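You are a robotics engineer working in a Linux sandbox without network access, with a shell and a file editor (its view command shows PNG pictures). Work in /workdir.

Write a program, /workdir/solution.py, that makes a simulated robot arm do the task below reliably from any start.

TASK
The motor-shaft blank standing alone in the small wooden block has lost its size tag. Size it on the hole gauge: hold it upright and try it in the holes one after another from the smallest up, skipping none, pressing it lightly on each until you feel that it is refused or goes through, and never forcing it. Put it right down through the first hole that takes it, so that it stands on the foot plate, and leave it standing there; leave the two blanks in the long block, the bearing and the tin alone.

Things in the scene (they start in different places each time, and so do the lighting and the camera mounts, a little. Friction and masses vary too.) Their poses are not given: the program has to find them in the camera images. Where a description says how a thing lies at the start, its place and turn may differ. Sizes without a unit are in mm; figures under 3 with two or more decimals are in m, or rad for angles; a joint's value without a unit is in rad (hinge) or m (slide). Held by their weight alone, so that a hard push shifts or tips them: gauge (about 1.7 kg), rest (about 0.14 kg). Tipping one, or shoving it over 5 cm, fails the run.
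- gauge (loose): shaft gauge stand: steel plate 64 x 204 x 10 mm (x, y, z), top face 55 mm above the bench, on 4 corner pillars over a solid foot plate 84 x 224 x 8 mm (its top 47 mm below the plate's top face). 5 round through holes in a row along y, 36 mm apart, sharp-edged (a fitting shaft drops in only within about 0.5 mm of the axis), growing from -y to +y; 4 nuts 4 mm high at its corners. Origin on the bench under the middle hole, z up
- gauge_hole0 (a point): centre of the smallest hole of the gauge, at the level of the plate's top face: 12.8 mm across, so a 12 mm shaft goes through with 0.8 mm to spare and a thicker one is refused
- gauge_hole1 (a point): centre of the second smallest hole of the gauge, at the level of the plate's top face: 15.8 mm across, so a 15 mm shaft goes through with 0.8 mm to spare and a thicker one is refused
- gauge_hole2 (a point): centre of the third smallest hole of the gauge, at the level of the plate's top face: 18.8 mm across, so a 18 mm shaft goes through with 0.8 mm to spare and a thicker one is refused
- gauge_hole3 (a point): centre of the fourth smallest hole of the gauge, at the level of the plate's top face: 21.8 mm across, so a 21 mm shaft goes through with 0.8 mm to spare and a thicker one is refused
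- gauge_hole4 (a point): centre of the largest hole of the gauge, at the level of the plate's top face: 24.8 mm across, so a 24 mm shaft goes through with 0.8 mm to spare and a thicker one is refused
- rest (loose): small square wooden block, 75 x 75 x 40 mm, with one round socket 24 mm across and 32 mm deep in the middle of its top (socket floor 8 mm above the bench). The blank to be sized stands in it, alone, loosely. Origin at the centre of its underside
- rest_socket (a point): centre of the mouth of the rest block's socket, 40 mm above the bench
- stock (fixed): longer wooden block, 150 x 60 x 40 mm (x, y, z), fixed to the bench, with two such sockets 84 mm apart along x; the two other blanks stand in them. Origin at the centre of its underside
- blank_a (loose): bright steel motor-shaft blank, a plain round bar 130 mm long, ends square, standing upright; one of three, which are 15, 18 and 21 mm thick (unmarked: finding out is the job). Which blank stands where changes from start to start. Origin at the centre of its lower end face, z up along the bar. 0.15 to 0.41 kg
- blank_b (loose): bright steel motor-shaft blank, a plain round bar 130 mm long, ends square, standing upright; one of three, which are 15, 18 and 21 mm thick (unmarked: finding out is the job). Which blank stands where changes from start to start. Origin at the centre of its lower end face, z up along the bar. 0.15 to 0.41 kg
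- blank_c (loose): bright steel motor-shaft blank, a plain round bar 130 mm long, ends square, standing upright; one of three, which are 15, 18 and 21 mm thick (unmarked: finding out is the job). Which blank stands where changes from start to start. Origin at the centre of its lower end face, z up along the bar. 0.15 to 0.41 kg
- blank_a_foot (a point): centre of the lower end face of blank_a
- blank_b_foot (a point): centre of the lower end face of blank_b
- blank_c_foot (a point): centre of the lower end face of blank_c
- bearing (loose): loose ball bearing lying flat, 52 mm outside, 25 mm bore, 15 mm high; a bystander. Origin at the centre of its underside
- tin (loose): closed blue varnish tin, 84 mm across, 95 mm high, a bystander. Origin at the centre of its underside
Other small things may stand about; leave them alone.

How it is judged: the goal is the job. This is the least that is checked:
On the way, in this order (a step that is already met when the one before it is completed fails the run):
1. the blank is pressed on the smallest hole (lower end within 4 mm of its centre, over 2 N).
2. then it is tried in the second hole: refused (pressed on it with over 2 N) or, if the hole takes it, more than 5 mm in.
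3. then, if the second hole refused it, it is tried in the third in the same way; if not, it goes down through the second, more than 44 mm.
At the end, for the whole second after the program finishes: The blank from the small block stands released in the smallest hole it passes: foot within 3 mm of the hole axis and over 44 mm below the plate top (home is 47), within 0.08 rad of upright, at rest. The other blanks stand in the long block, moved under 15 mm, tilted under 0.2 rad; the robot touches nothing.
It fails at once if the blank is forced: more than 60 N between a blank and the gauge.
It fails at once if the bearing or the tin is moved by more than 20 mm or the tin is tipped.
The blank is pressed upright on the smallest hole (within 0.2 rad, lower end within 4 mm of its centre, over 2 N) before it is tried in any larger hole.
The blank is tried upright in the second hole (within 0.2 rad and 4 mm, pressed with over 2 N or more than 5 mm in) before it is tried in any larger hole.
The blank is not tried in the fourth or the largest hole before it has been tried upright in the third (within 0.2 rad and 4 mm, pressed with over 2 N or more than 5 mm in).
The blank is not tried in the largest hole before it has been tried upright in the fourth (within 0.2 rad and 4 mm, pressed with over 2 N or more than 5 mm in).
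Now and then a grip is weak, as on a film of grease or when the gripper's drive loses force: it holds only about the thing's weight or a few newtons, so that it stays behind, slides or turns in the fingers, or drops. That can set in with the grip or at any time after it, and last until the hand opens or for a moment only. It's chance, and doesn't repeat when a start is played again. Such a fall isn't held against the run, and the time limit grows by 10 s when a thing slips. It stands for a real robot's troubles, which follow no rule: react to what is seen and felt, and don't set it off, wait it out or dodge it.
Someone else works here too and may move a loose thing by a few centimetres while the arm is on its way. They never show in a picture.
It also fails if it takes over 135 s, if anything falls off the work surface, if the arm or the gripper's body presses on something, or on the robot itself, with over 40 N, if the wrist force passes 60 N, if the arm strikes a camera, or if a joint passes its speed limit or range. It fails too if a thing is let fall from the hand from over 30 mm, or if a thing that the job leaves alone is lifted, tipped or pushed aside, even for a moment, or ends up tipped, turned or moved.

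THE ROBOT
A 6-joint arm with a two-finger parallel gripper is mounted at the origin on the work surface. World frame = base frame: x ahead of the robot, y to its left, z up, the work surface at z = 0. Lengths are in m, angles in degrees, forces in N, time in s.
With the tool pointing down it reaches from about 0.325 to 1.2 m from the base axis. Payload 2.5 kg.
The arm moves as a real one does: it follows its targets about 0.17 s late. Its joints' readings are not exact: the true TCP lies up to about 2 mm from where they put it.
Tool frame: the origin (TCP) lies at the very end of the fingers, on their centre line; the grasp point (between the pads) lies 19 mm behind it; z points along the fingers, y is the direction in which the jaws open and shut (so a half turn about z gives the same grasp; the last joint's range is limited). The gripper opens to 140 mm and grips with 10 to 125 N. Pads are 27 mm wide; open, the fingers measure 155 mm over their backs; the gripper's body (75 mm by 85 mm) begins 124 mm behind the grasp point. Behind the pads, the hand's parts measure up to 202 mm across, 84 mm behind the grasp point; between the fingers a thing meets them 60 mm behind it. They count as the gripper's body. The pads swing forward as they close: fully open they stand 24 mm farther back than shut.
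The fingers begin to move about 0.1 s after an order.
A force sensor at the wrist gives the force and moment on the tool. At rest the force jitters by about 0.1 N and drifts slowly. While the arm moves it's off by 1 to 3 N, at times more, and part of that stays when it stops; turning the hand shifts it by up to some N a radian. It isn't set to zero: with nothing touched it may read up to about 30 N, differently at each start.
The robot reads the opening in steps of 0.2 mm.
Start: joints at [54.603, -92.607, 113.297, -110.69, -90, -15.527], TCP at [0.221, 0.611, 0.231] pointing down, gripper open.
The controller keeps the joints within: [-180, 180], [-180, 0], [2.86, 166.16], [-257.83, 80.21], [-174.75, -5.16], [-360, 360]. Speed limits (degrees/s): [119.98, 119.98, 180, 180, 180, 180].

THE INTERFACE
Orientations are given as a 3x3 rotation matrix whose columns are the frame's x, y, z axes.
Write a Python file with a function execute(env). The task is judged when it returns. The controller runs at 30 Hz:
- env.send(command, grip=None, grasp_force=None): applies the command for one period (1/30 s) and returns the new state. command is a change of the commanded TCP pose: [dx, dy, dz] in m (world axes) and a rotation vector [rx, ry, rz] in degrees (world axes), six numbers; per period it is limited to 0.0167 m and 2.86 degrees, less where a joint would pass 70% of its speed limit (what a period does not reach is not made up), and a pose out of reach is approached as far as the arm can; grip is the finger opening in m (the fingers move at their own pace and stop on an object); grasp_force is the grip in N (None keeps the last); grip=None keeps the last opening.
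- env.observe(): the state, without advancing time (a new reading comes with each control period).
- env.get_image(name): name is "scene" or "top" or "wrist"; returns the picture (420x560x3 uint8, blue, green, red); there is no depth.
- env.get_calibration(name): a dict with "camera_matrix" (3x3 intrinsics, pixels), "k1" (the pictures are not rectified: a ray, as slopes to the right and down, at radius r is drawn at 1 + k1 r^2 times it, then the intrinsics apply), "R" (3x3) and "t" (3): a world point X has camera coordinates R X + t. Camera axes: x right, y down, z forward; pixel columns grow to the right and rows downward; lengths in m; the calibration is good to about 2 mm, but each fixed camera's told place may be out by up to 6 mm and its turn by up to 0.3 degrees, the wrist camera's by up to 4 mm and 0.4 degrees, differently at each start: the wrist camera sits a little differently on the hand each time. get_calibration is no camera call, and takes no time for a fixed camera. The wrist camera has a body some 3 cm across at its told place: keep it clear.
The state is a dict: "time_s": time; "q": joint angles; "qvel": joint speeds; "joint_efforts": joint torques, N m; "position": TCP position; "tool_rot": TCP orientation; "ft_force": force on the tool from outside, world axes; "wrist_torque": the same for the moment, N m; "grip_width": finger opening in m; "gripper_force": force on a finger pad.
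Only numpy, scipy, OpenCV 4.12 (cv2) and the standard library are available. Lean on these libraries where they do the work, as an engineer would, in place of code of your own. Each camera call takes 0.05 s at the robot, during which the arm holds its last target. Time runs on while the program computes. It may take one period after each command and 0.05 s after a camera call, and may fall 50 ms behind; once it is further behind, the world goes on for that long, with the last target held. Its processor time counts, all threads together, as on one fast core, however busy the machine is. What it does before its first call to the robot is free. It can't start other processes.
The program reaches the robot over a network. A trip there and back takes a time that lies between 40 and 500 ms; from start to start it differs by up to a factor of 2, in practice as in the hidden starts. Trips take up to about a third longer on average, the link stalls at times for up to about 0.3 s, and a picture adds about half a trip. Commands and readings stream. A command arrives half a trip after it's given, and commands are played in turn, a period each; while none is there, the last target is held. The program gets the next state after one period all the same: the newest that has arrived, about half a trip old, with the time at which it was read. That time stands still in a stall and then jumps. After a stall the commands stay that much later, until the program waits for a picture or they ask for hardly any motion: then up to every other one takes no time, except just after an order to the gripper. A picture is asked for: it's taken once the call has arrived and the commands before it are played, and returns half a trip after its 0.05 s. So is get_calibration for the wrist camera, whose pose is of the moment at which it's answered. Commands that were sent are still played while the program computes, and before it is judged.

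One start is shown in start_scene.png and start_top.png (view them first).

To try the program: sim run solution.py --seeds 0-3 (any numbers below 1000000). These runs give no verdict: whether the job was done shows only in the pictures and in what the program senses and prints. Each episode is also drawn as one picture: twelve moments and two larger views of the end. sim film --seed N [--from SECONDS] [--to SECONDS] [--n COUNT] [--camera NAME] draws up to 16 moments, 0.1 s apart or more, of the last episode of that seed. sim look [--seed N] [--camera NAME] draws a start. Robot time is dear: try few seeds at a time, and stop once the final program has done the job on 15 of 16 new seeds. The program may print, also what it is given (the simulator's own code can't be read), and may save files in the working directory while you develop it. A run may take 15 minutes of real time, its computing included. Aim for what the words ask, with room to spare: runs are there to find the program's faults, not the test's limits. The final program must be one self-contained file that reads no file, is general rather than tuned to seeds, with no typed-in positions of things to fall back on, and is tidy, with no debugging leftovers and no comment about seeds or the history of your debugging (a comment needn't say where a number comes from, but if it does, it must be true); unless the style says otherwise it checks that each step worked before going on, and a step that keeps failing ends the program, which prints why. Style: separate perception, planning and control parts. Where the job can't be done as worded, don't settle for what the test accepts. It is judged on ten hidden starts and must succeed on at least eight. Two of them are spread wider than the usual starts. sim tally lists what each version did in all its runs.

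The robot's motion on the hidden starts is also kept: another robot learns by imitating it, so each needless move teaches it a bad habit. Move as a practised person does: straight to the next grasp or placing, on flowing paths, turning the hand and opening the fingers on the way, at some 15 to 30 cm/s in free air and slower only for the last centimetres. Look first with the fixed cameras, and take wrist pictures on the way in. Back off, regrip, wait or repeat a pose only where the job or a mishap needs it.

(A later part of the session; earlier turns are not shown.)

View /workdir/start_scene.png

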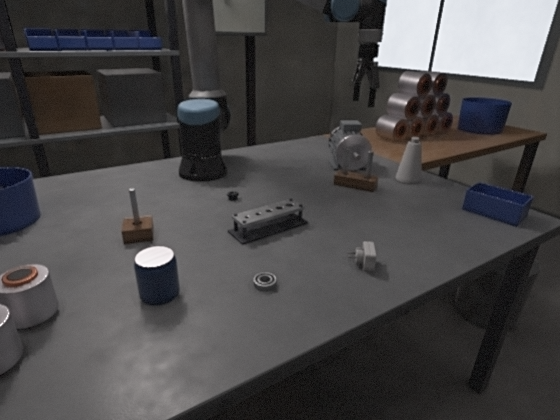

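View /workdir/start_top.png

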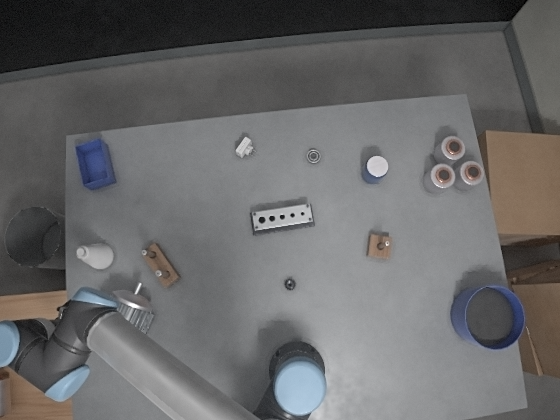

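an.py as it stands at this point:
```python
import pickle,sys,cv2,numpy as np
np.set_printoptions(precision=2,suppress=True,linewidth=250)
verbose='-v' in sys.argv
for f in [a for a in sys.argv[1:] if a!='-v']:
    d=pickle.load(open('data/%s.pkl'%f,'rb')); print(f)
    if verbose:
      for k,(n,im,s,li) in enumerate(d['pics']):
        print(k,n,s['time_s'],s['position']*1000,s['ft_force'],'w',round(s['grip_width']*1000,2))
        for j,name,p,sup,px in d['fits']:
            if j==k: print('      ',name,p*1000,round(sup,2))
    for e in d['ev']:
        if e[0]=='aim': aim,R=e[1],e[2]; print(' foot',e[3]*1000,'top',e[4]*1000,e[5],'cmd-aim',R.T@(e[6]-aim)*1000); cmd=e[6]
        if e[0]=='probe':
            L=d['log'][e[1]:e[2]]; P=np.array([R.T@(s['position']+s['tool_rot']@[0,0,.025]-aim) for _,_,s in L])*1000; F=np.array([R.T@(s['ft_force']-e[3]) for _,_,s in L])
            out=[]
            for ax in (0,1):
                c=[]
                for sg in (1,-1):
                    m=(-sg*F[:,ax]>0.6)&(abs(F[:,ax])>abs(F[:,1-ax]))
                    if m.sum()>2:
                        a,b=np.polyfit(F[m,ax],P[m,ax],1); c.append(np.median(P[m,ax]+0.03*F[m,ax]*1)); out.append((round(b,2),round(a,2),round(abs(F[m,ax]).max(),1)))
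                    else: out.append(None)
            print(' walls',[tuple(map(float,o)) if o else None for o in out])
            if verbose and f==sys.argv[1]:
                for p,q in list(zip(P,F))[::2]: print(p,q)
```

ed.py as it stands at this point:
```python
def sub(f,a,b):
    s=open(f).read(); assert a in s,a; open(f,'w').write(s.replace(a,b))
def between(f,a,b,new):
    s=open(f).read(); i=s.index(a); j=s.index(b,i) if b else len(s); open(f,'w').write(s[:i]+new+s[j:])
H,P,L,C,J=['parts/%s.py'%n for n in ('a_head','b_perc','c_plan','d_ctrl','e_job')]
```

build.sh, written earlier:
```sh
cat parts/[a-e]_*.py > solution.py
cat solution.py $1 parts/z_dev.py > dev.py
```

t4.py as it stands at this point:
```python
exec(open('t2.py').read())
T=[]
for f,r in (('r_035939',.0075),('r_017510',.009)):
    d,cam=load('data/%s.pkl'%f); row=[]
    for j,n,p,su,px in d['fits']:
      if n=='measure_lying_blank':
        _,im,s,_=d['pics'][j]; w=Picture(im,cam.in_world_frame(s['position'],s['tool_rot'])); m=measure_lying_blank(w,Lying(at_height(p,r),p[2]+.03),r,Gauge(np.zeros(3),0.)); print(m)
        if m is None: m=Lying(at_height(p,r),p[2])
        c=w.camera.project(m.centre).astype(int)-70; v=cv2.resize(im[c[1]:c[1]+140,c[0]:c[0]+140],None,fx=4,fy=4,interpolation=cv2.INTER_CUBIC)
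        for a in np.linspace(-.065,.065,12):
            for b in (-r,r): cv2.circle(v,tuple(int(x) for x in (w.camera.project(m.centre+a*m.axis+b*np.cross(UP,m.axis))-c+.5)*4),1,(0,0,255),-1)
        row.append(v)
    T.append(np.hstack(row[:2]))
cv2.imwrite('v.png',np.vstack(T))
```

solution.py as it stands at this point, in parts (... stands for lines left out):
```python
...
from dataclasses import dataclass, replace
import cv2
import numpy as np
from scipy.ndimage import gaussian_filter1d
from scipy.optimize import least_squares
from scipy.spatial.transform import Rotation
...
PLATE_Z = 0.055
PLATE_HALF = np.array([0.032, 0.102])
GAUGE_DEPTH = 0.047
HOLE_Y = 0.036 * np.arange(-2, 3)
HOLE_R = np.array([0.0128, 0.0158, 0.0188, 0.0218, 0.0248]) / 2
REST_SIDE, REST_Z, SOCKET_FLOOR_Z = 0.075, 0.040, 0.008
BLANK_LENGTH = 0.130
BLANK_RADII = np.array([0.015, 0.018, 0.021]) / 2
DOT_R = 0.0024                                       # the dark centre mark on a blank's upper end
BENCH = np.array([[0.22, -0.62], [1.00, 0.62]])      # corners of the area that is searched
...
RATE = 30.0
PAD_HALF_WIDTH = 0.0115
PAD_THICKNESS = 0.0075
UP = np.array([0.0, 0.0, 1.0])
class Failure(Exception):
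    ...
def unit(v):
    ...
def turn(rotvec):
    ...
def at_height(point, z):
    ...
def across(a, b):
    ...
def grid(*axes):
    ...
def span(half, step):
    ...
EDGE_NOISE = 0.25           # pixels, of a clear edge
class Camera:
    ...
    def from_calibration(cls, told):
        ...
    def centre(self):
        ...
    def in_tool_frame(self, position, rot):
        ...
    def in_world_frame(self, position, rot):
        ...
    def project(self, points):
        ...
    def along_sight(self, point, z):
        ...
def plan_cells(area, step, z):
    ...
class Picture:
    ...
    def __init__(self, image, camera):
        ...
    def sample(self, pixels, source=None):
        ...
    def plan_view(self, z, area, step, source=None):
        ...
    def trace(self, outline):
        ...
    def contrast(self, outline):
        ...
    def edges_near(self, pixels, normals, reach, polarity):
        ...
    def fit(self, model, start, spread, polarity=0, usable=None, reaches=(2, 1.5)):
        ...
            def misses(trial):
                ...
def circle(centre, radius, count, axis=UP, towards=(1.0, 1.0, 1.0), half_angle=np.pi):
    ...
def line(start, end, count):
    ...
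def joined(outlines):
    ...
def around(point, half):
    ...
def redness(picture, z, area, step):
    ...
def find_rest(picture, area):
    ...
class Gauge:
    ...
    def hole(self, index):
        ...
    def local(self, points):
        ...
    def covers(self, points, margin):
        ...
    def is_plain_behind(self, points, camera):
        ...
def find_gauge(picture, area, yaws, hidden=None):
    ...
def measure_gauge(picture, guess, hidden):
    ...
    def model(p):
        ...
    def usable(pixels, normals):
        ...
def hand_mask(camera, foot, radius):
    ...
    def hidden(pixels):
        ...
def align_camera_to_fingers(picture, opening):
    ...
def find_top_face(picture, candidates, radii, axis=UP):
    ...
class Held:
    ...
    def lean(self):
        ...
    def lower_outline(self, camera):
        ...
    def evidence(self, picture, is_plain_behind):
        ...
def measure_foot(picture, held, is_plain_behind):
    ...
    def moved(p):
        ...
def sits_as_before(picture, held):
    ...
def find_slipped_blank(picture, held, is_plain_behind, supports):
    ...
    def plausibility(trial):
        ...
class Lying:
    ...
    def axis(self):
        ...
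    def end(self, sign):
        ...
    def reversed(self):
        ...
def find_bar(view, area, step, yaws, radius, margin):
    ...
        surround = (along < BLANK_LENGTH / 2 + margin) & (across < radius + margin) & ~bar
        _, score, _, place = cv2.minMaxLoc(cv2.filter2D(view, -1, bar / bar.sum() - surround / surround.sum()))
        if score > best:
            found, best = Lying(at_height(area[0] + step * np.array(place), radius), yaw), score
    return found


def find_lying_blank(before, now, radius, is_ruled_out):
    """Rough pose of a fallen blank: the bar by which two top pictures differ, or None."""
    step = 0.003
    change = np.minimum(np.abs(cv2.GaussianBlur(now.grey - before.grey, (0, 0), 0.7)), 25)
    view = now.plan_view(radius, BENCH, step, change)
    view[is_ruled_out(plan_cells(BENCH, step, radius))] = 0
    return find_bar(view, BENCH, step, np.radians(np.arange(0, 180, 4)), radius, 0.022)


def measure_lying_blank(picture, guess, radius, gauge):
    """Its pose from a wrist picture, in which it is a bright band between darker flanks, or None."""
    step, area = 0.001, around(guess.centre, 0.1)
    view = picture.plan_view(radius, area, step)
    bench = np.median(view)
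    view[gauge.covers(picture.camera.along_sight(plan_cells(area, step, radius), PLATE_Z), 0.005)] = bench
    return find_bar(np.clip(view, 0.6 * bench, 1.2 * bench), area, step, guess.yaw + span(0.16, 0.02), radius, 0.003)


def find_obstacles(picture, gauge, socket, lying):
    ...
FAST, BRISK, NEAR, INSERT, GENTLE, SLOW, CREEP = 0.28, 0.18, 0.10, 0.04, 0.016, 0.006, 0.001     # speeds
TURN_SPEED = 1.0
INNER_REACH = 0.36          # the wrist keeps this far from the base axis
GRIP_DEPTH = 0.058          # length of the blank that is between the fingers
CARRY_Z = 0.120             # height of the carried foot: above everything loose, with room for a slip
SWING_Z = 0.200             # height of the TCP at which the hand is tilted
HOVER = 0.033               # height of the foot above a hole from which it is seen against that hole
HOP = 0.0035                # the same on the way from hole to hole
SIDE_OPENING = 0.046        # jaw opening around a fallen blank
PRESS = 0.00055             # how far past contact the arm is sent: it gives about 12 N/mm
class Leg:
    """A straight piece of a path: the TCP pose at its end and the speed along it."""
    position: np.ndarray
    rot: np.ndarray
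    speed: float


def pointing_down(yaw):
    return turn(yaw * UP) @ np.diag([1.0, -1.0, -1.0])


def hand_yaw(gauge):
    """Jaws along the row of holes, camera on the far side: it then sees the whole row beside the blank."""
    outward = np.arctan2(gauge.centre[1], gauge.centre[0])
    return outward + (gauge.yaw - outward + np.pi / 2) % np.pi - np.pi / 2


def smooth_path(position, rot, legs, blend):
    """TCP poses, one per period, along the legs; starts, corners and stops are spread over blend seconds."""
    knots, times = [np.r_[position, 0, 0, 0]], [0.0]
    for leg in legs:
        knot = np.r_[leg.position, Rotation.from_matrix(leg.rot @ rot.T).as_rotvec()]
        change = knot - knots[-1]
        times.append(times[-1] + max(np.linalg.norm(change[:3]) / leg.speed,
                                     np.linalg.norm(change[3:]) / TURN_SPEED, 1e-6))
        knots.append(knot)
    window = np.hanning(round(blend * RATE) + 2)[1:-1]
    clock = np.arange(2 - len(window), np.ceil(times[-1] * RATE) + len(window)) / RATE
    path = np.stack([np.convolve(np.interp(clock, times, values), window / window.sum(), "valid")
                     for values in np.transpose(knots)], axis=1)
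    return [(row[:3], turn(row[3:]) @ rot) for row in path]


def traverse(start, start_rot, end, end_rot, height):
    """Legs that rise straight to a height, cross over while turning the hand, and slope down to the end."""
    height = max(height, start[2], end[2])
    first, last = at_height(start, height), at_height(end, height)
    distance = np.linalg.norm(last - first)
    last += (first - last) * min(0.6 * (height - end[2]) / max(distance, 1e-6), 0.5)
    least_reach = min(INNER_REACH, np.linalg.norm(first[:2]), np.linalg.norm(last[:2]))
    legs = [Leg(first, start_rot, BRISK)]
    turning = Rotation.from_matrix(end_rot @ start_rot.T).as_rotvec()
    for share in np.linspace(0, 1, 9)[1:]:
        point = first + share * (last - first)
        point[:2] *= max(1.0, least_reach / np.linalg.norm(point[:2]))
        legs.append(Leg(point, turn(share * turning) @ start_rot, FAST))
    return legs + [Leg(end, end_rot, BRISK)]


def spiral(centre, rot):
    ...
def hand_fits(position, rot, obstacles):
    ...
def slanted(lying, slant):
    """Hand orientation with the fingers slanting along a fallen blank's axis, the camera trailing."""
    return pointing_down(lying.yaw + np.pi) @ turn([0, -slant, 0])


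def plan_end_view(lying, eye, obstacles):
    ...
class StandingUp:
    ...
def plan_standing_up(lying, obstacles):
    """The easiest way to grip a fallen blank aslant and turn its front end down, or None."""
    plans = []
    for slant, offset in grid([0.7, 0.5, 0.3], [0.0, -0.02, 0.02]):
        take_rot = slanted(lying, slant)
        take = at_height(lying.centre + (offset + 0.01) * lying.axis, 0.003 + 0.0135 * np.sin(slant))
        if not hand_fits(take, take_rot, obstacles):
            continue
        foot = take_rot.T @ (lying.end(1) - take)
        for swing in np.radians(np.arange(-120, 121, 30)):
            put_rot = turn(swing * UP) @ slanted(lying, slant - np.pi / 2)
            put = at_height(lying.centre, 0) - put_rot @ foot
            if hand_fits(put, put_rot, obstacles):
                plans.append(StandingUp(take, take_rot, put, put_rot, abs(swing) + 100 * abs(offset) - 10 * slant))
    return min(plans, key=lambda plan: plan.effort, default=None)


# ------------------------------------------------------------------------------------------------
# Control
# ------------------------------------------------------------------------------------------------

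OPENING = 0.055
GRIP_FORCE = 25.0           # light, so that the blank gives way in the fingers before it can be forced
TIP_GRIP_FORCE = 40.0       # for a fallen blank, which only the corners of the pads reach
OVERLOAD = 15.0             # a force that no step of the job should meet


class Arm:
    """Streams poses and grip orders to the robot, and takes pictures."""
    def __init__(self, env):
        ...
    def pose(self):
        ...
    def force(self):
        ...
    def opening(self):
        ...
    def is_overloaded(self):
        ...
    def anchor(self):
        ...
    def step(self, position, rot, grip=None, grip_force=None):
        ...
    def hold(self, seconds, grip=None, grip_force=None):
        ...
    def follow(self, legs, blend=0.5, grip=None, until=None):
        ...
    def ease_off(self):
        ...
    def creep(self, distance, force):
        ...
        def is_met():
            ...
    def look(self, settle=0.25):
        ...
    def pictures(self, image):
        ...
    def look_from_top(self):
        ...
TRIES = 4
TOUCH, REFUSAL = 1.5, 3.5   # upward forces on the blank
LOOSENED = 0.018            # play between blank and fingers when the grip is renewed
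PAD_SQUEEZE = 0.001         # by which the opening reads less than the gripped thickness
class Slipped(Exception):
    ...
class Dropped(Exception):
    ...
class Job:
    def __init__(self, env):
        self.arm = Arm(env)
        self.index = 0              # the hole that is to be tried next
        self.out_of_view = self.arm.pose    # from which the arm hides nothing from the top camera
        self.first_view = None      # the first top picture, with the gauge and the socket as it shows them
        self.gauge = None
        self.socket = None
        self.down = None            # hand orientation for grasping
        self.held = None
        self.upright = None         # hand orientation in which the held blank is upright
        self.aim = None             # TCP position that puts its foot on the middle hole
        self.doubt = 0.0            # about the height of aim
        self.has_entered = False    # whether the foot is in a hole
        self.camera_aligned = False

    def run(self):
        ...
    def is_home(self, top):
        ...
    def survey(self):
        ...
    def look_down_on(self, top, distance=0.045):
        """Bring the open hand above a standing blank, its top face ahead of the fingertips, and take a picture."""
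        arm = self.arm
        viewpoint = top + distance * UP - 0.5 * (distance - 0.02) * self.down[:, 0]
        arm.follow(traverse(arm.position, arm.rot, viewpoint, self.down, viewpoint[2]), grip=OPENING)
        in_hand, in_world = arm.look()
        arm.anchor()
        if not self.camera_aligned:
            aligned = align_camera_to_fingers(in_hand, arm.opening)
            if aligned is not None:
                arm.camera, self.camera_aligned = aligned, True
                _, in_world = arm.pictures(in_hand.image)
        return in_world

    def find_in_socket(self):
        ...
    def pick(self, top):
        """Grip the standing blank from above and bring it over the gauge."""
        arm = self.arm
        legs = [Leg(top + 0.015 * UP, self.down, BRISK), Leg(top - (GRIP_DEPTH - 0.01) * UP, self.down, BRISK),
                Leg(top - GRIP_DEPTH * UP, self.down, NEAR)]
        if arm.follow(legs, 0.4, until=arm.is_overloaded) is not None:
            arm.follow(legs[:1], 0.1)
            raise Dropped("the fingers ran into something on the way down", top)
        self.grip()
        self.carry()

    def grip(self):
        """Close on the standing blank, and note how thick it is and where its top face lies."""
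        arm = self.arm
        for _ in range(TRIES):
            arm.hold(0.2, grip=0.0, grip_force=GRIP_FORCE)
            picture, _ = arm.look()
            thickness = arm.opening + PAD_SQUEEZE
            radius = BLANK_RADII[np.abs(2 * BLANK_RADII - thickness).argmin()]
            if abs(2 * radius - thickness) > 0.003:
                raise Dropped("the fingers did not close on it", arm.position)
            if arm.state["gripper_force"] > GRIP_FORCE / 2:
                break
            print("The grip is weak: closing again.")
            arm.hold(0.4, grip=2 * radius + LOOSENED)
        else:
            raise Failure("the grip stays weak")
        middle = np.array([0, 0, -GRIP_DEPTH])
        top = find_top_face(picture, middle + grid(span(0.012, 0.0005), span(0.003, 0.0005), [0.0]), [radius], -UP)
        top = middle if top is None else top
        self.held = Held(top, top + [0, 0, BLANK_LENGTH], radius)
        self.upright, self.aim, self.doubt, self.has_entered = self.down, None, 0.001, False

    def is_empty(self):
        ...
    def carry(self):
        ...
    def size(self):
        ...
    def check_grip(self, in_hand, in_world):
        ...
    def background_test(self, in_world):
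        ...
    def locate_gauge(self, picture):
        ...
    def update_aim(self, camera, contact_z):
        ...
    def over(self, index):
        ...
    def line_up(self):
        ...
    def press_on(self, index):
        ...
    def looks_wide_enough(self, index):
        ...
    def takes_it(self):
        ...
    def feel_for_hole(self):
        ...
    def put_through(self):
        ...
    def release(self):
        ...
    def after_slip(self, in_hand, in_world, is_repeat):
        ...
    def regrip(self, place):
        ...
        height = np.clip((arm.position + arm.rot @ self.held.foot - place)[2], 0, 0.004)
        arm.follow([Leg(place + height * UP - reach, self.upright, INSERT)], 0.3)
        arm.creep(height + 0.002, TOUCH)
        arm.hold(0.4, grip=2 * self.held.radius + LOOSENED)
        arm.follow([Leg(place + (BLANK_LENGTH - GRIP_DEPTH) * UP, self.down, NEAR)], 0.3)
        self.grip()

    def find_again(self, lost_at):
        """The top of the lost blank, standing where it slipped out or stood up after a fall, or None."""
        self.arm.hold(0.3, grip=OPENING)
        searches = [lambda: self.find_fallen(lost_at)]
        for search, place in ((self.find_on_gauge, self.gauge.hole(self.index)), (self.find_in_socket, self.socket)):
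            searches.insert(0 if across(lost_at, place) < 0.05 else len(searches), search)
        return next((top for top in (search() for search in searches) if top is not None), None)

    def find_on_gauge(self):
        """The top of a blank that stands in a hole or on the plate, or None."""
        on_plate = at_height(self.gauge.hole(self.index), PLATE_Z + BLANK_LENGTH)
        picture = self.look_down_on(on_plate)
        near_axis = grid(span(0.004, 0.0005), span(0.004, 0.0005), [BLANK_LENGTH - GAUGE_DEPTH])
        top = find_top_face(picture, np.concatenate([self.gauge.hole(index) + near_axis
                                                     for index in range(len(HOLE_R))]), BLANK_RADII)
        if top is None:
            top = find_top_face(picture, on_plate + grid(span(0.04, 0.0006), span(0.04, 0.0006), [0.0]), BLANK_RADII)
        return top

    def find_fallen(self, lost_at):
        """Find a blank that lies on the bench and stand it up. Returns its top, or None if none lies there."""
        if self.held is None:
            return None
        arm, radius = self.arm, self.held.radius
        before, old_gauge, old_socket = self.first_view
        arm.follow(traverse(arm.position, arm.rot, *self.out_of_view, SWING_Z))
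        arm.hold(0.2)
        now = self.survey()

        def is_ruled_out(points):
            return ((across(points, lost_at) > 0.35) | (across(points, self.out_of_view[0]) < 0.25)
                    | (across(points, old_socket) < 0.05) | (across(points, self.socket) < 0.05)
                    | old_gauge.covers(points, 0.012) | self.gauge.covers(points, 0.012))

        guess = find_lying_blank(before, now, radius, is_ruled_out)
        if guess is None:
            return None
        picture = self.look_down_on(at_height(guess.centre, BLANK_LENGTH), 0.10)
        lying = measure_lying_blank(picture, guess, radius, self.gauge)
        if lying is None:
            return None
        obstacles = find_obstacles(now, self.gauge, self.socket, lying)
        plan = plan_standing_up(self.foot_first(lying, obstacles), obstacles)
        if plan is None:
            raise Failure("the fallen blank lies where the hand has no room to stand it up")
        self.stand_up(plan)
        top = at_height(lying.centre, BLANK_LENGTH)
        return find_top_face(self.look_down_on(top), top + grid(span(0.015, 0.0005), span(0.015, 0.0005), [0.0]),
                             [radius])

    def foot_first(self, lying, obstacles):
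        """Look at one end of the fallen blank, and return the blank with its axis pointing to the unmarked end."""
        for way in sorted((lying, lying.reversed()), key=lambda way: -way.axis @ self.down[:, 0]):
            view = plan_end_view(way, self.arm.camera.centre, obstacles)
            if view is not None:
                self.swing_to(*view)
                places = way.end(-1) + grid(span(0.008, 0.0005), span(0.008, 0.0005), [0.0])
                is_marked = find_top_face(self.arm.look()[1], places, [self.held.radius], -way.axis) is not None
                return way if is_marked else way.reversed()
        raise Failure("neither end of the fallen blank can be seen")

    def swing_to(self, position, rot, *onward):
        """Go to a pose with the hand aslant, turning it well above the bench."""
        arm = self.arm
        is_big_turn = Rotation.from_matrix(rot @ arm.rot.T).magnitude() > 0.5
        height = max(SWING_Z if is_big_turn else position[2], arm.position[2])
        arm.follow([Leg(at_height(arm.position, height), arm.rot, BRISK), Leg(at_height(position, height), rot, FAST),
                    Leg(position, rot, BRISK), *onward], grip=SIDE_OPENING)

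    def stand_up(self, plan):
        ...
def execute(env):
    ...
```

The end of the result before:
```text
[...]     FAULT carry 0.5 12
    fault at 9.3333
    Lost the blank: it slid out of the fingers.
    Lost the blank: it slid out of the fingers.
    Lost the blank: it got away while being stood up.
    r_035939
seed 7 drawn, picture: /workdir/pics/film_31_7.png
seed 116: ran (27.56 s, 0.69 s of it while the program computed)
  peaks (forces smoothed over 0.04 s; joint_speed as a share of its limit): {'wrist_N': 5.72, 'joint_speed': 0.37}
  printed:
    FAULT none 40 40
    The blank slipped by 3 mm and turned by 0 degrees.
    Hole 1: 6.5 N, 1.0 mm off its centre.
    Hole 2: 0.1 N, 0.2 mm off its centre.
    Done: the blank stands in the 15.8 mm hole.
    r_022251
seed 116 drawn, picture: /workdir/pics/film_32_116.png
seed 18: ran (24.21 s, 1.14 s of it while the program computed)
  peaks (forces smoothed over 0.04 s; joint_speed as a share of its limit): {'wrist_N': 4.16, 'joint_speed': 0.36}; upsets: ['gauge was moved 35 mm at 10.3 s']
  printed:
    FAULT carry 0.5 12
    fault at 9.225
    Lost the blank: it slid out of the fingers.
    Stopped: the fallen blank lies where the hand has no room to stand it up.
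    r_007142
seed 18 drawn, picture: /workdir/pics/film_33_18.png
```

```bash
cd /workdir; python3 an.py -v r_022251 r_035939 | cut -c1-130; python3 -c "
import pickle,cv2,numpy as np
np.set_printoptions(precision=2,suppress=True,linewidth=200)
d=pickle.load(open('data/r_016940.pkl','rb'))
for c,g,s in d['log'][-14:]: print(round(s['time_s'],2),s['position']*1000,s['ft_force'],s['gripper_force'])
d=pickle.load(open('data/r_022251.pkl','rb'));print([round(s['gripper_force'],1) for c,g,s in d['log'] if 7<s['time_s']<13][::4])
d=pickle.load(open('data/r_035939.pkl','rb'))
for c,g,s in d['log'][-60::5]: print(round(s['time_s'],2),s['position']*1000,s['ft_force'],s['q'],s['tool_rot'][:,2])
e=pickle.load(open('data/r_007142.pkl','rb'))
ims=[p[1] for p in d['pics'][4:]]+[p[1] for p in e['pics'][-2:]]
ims+=[ims[0]*0]*(-len(ims)%4)
cv2.imwrite('v.png',cv2.resize(np.vstack([np.hstack(ims[k:k+4]) for k in range(0,len(ims),4)]),None,fx=.85,fy=.85))"
```

View /workdir/v.png

```text
r_022251
0 top 0.7833 [220.93 611.33 231.23] [ 1.43  2.16 -3.8 ] w 139.92
1 wrist 6.3 [ 489.27 -346.23  183.01] [ 1.    1.43 -3.67] w 54.96
       align_camera_to_fingers [ 4.92 -2.27  0.    0.09  0.07] 0.9
       find_top_face [-0.81  0.14  2.34  0.08  0.08] 1.0
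2 wrist 8.4417 [ 477.92 -377.66   80.08] [ 0.87  1.66 -2.31] w 14.43
       find_top_face [-0.35  0.15  2.39  0.06  0.07] 1.0
3 wrist 12.0583 [569.67  34.87 159.8 ] [ 1.05  1.31 -5.47] w 13.97
       find_top_face [0.11 0.03 2.36 0.08 0.1 ] 1.0
       measure_gauge [551.71  98.04  53.32 311.    -0.06   0.07   0.05] 0.99
       find_top_face [-0.16 -0.16  2.49  0.08  0.11] 1.0
4 wrist 13.7583 [573.55  29.62 162.56] [ 1.08  1.4  -5.6 ] w 13.97
       find_top_face [ 0.02 -0.16  2.4   0.08  0.09] 1.0
       measure_gauge [551.77  97.87  53.3  311.2   -0.08   0.07   0.05] 0.99
       measure_foot [-0.13 -0.03  0.09  0.1 ] 1.0
5 wrist 20.0583 [574.48  29.53 129.24] [-0.41  1.76  0.89] w 13.97
       find_top_face [-0.11 -0.07  2.48  0.08  0.08] 1.0
       measure_gauge [551.37  97.89  53.36 308.52  -0.06   0.07   0.05] 0.93
6 wrist 21.95 [562.56  63.83 128.84] [ 1.06  1.35 -5.46] w 13.97
       find_top_face [ 0.01 -0.    2.43  0.08  0.08] 0.92
       measure_gauge [551.47  97.98  53.52 310.85  -0.1    0.07   0.05] 0.91
7 wrist 26.0833 [562.83  63.79 177.99] [ 0.99  1.37 -3.66] w 54.96
       find_top_face [0.59 0.15 2.4  0.09 0.09] 1.0
r_035939
0 top 0.8667 [220.97 611.33 231.23] [ 2.04 -7.1   0.79] w 139.92
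1 wrist 6.0417 [ 569.59 -208.44  183.03] [ 1.95 -7.87  0.94] w 54.96
       align_camera_to_fingers [ 0.09 -0.93  0.    0.06  0.08] 0.88
       find_top_face [0.49 0.19 2.4  0.09 0.1 ] 1.0
2 wrist 8.2333 [ 584.51 -212.37   80.2 ] [ 1.27 -7.14  4.58] w 14.2
       find_top_face [0.04 0.24 2.48 0.07 0.08] 1.0
3 top 14.4917 [221.04 611.14 231.18] [ 1.9  -7.21  0.66] w 54.96
4 wrist 19.1 [489.87 -59.67 229.97] [ 2.04 -8.2   0.73] w 54.96
5 wrist 23.55 [509.12  41.72  73.54] [ 1.61 -6.55  0.27] w 46.03
       find_top_face [-0.61  0.29  2.25  0.1   0.12] 1.0
6 wrist 42.4 [527.85 -61.39 175.1 ] [ 1.85 -8.21  0.7 ] w 54.96
       find_top_face [-0.61 -0.11  2.35  0.08  0.08] 1.0
7 wrist 44.6833 [538.27 -61.69  72.17] [ 1.28 -7.67  4.59] w 14.2
       find_top_face [-0.05  0.26  2.54  0.06  0.07] 0.96
8 top 50.1833 [220.99 611.17 231.16] [ 2.06 -7.38  0.92] w 54.96
9 wrist 54.6833 [471.83 -65.64 229.94] [ 1.79 -8.07  0.72] w 54.96
10 wrist 57.7333 [593.74 -54.26  73.67] [ 2.42 -7.58  0.22] w 46.03
       find_top_face [0.86 1.25 3.68 0.34 0.4 ] 0.42
11 top 71.6833 [220.96 611.23 231.23] [ 2.1  -7.15  0.74] w 54.96
12 wrist 76.2583 [471.9  -65.71 230.04] [ 1.98 -8.07  0.77] w 54.96
12.57 [598.78 -52.99 160.  ] [10.64  1.04 -4.6 ] 24.28096354007721
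12.6 [598.77 -52.96 159.99] [10.53  1.01 -4.71] 24.280589818954468
12.63 [598.81 -52.98 160.02] [10.72  1.01 -4.69] 24.280746281147003
12.7 [598.77 -53.01 159.99] [10.64  1.09 -4.61] 24.280924201011658
12.73 [598.8  -52.98 160.02] [10.61  1.01 -4.7 ] 24.28064614534378
12.74 [598.79 -52.99 160.  ] [10.6   1.06 -4.73] 24.280670285224915
12.78 [598.78 -52.97 159.98] [10.68  1.06 -4.57] 24.280780255794525
12.81 [598.8  -52.98 159.93] [10.67  1.08 -4.51] 24.28082764148712
12.82 [598.79 -52.98 159.89] [10.63  1.17 -4.56] 24.281086921691895
12.86 [598.82 -52.96 159.69] [10.95  1.19 -4.48] 24.280767738819122
12.89 [598.82 -53.   159.24] [10.7   1.11 -4.13] 24.281096756458282
12.94 [598.87 -53.   157.87] [10.62  1.24 -2.29] 0.0
12.97 [598.88 -53.07 156.4 ] [10.38  1.2  -2.62] 0.0
13.01 [598.8  -53.05 154.43] [ 9.37 -0.39  3.61] 3.8499078154563904
[0.0, 0.0, 0.0, 0.0, 0.0, 0.0, 0.0, 14.3, 14.3, 14.3, 14.2, 13.8, 26.8, 26.8, 26.8, 26.8, 26.8, 26.8, 26.8, 26.8, 26.9, 26.9, 26.9, 26.9, 26.9, 26.9, 26.9, 26.9, 26.9, 26.9, 26.9, 26.9, 26.9, 26.9, 26.9, 26.9]
77.19 [469.88 -68.   230.03] [ 1.7  -7.89  0.76] [ -30.42 -111.58  127.81 -105.73  -89.16  347.81] [-0.    0.02 -1.  ]
77.28 [468.4  -69.65 229.98] [ 2.44 -8.38  0.04] [ -31.2  -111.69  127.82 -105.3   -88.55  351.38] [ 0.    0.03 -1.  ]
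77.48 [460.61 -79.74 229.99] [ 1.87 -8.05  1.36] [ -34.51 -112.52  128.19 -104.05  -86.62  358.39] [ 0.01  0.06 -1.  ]
77.68 [ 437.23 -107.64  230.09] [ 1.46 -8.1   0.1 ] [ -42.29 -115.04  129.52 -101.7   -83.54  359.7 ] [ 0.04  0.12 -0.99]
77.87 [ 410.87 -132.65  230.19] [ 1.39 -8.21 -0.07] [ -50.45 -117.9   130.99  -99.04  -80.68  359.72] [ 0.08  0.16 -0.98]
78.03 [ 386.6  -150.9   230.38] [ 1.22 -7.9   3.68] [ -57.75 -120.64  132.31  -96.41  -78.41  359.72] [ 0.12  0.18 -0.98]
78.18 [ 361.72 -165.64  230.52] [ 1.14 -8.86  0.9 ] [ -65.22 -123.64  133.64  -93.45  -76.36  359.72] [ 0.17  0.2  -0.97]
78.36 [ 338.34 -176.55  230.59] [ 1.5 -9.  -0.1] [ -72.48 -126.73  134.89  -90.34  -74.63  359.72] [ 0.21  0.2  -0.96]
78.52 [ 319.36 -183.01  230.76] [ 1.7  -8.86 -0.46] [ -78.62 -129.51  135.88  -87.44  -73.4   359.72] [ 0.25  0.2  -0.95]
78.68 [ 296.   -188.59  230.96] [ 1.23 -8.83 -1.25] [ -86.72 -133.37  137.05  -83.32  -72.11  359.72] [ 0.3   0.19 -0.94]
78.86 [ 272.97 -191.5   231.16] [ 0.4  -7.82  1.76] [ -95.78 -137.94  138.15  -78.32  -71.08  359.72] [ 0.34  0.16 -0.93]
79.01 [ 255.7  -191.92  231.31] [ 0.17 -7.99 -0.23] [-103.79 -142.14  138.9   -73.57  -70.54  359.72] [ 0.37  0.13 -0.92]
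```

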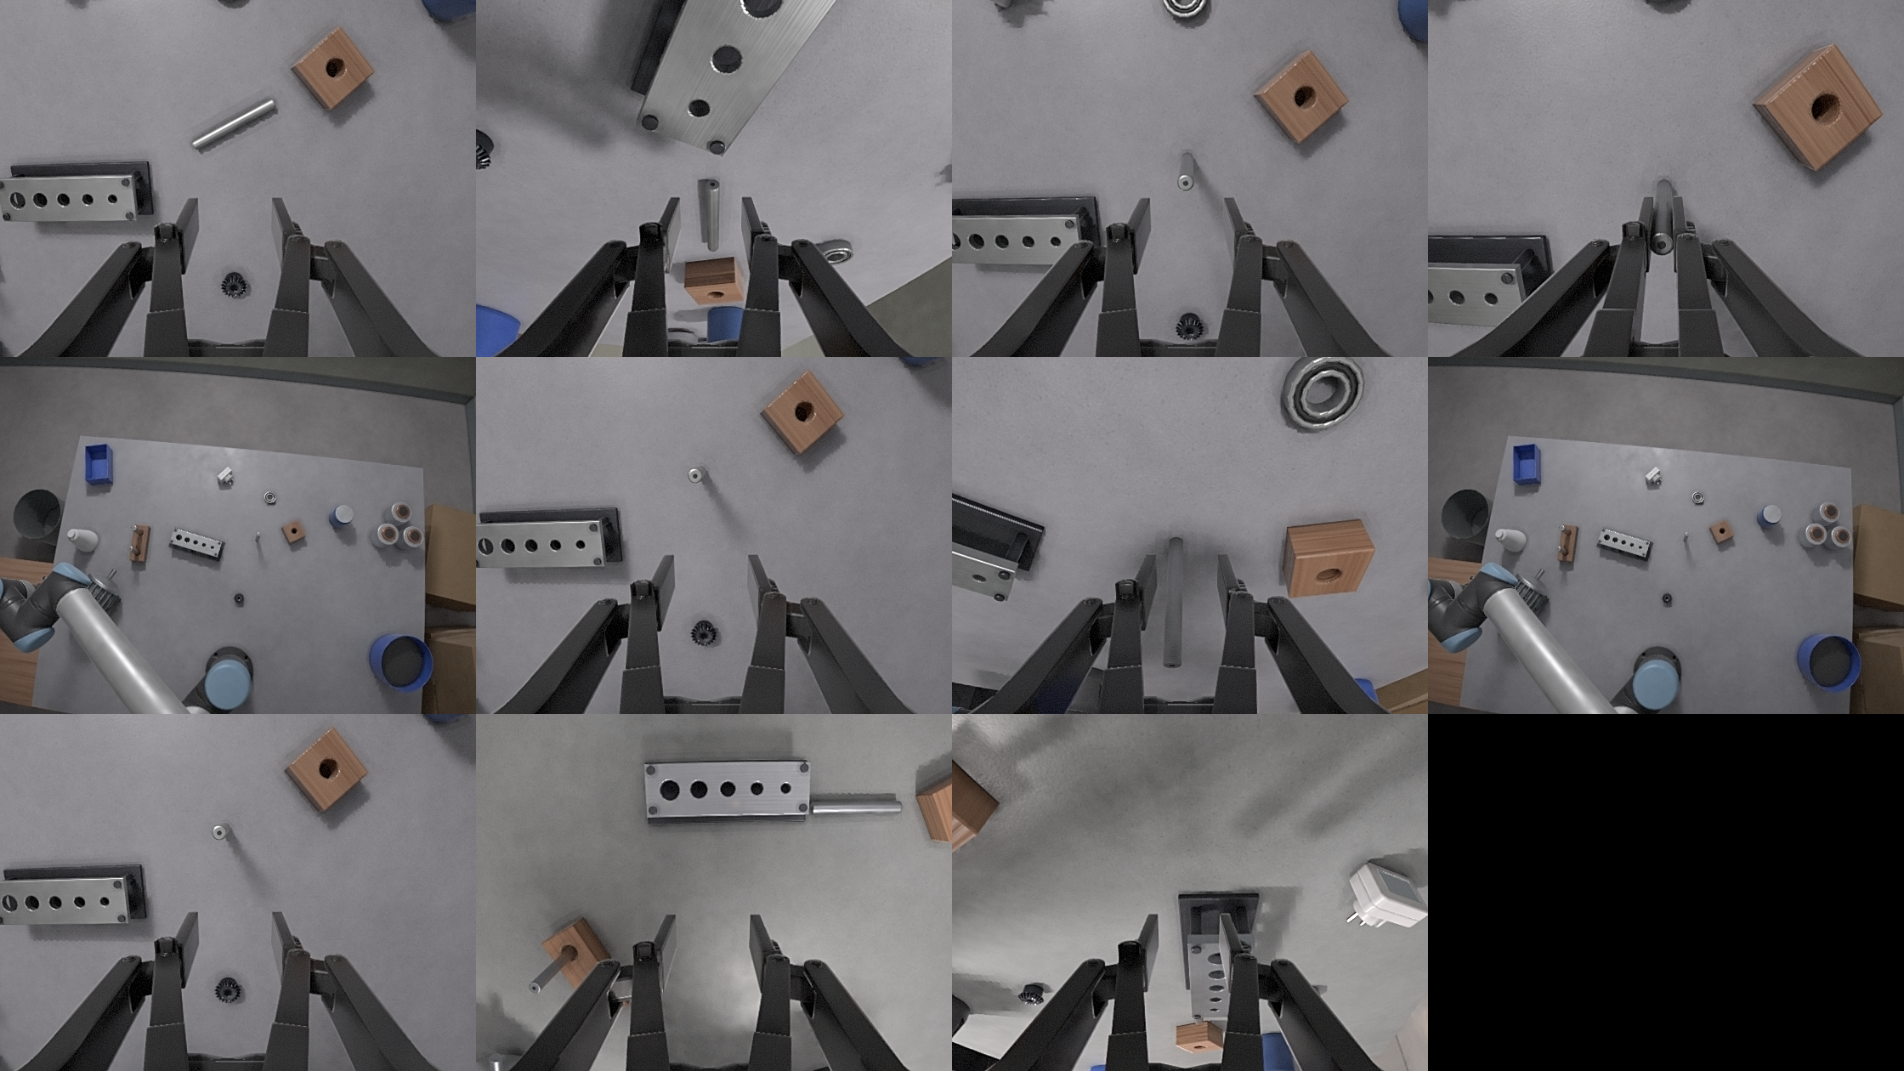

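```bash
cd /workdir; python3 - <<'E'
from ed import *
between(L,'def pointing_down','def hand_yaw','''def pointing_down(yaw, pitch=0.0, roll=0.0):
    return Rotation.from_euler("ZYX", [yaw, pitch, roll]).as_matrix() * [1, -1, -1]


def hand_angles(rot):
    """The inverse of pointing_down. Paths run evenly in these angles, so the last joint never winds up."""
    return Rotation.from_matrix(rot * [1, -1, -1]).as_euler("ZYX")


''')
sub(L,'[np.r_[position, 0, 0, 0]]','[np.r_[position, hand_angles(rot)]]')
sub(L,'Rotation.from_matrix(leg.rot @ rot.T).as_rotvec()]','hand_angles(leg.rot)]')
sub(L,'turn(row[3:]) @ rot)','pointing_down(*row[3:]))')
between(L,'    turning = Rotation.from_matrix(end_rot','    return legs + [Leg(end','''    for step in np.linspace(np.r_[first, hand_angles(start_rot)], np.r_[last, hand_angles(end_rot)], 9)[1:]:
        step[:2] *= max(1.0, least_reach / np.linalg.norm(step[:2]))
        legs.append(Leg(step[:3], pointing_down(*step[3:]), FAST))
''')
sub(L,'pointing_down(lying.yaw + np.pi) @ turn([0, -slant, 0])','pointing_down(lying.yaw + np.pi, slant)')
sub(L,'''                plans.append(StandingUp(take, take_rot, put, put_rot, abs(swing) + 100 * abs(offset) - 10 * slant))''','''                yawing = abs(hand_angles(put_rot)[0] - hand_angles(take_rot)[0])
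                plans.append(StandingUp(take, take_rot, put, put_rot, yawing + 100 * abs(offset) - 10 * slant))''')
sub(J,'is_big_turn = Rotation.from_matrix(rot @ arm.rot.T).magnitude() > 0.5','is_big_turn = np.linalg.norm(hand_angles(rot) - hand_angles(arm.rot)) > 0.5')
sub(C,'GRIP_FORCE = 25.0 ','GRIP_FORCE = 12.0 ')
sub(J,'> GRIP_FORCE / 2','> 0.65 * GRIP_FORCE')
between(P,'def find_lying_blank','def measure_lying_blank','''def find_lying_blank(before, now, radius, is_ruled_out):
    """Rough pose of a fallen blank: a bright bar where two top pictures differ, or None."""
    step = 0.002
    change = np.abs(cv2.GaussianBlur(now.grey - before.grey, (0, 0), 0.7))
    is_new = cv2.dilate(now.plan_view(radius, BENCH, step, change), np.ones((7, 7))) > 10
    view = now.plan_view(radius, BENCH, step)
    view = np.clip(view - cv2.medianBlur(view.astype(np.uint8), 31), -30, 30)
    view *= is_new & ~is_ruled_out(plan_cells(BENCH, step, radius))
    return find_bar(view, BENCH, step, np.radians(np.arange(0, 180, 4)), radius, 0.006)


''')
between(J,'    def find_again','    def find_on_gauge','''    def find_again(self, lost_at):
        """The top of the lost blank, standing where it slipped out or stood up after a fall, or None."""
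        self.arm.hold(0.3, grip=OPENING)
        searches = [lambda: self.find_fallen(lost_at)]
        for search, place in ((self.find_on_gauge, self.gauge.hole(self.index)),
                              (lambda: self.find_standing(self.picked_at), self.picked_at)):
            searches.insert(0 if across(lost_at, place) < 0.05 else len(searches), search)
        return next((top for top in (search() for search in searches) if top is not None), None)

    def find_standing(self, top):
        """The top of a blank that stands at about the given place, or None."""
        near = top + grid(span(0.036, 0.0006), span(0.036, 0.0006), [0.0])
        return find_top_face(self.look_down_on(top), near, BLANK_RADII)

''')
between(J,'        top = at_height(lying.centre, BLANK_LENGTH)\n','    def foot_first','''        return self.find_standing(at_height(lying.centre, BLANK_LENGTH))

''')
sub(J,'''        arm = self.arm
        legs = [Leg(top + 0.015''','''        arm, self.picked_at = self.arm, top
        legs = [Leg(top + 0.015''')
sub(J,'        self.held = None\n','        self.picked_at = None       # where the top of the blank was when it was last picked\n        self.held = None\n')
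E
sh build.sh parts/y_fault.py
cat > t4.py <<'E'
exec(open('t2.py').read())
assert np.allclose(pointing_down(.7,.3),turn(.7*UP)@np.diag([1.,-1,-1])@turn([0,-.3,0]))
om=cv2.minMaxLoc; sc=[]
def mm(a): r=om(a); sc.append(r[1]); return r
cv2.minMaxLoc=mm
for f,r in (('r_035939',.0075),('r_017510',.009),('r_007142',.009),('r_021058',.0105)):
    d,cam=load('data/%s.pkl'%f); c=Camera.from_calibration(d['cal']['top'][0]); a=Picture(d['pics'][0][1],c)
    for k,(n,im,s,_) in enumerate(d['pics']):
      if n=='top' and k and (f!='r_021058' or k==len(d['pics'])-1):
        b=Picture(im,c); Y=np.radians(np.arange(0,360,6)); g0,g1=find_gauge(a,BENCH,Y),find_gauge(b,BENCH,Y); s0=find_rest(a,BENCH); sc.clear(); t=time.time()
        l=find_lying_blank(a,b,r,lambda p:g0.covers(p,.012)|g1.covers(p,.012)|(across(p,s0)<.05)|(across(p,s0)>.35)); print(f,k,l,round(max(sc),1),round(time.time()-t,2))
        if l and k+1<len(d['pics']):
          _,im,s,_=d['pics'][k+1]; sc.clear(); m=measure_lying_blank(Picture(im,cam.in_world_frame(s['position'],s['tool_rot'])),l,r,g1); print('    ',m,round(max(sc),1))
E
python3 t4.py
```

```text
r_035939 3 Lying(centre=array([ 0.54, -0.07,  0.01]), yaw=np.float64(1.8151424220741028)) 32.0 0.33
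     Lying(centre=array([ 0.54, -0.06,  0.01]), yaw=np.float64(1.8551424220741026)) 38.5
r_035939 8 Lying(centre=array([ 0.51, -0.09,  0.01]), yaw=np.float64(0.3490658503988659)) 6.4 0.33
     Lying(centre=array([ 0.49, -0.1 ,  0.01]), yaw=np.float64(0.4290658503988658)) 6.5
r_035939 11 Lying(centre=array([ 0.49, -0.1 ,  0.01]), yaw=np.float64(0.3490658503988659)) 6.2 0.33
     Lying(centre=array([ 0.48, -0.1 ,  0.01]), yaw=np.float64(0.4490658503988658)) 6.5
r_017510 3 Lying(centre=array([ 0.52, -0.12,  0.01]), yaw=np.float64(0.6283185307179586)) 39.8 0.33
     Lying(centre=array([ 0.51, -0.12,  0.01]), yaw=np.float64(0.6083185307179586)) 43.2
r_007142 3 Lying(centre=array([ 0.54, -0.14,  0.01]), yaw=np.float64(1.3264502315156905)) 34.8 0.34
     Lying(centre=array([ 0.54, -0.15,  0.01]), yaw=np.float64(1.2864502315156905)) 39.3
r_021058 7 Lying(centre=array([ 0.48, -0.13,  0.01]), yaw=np.float64(1.2566370614359172)) 32.6 0.33
```

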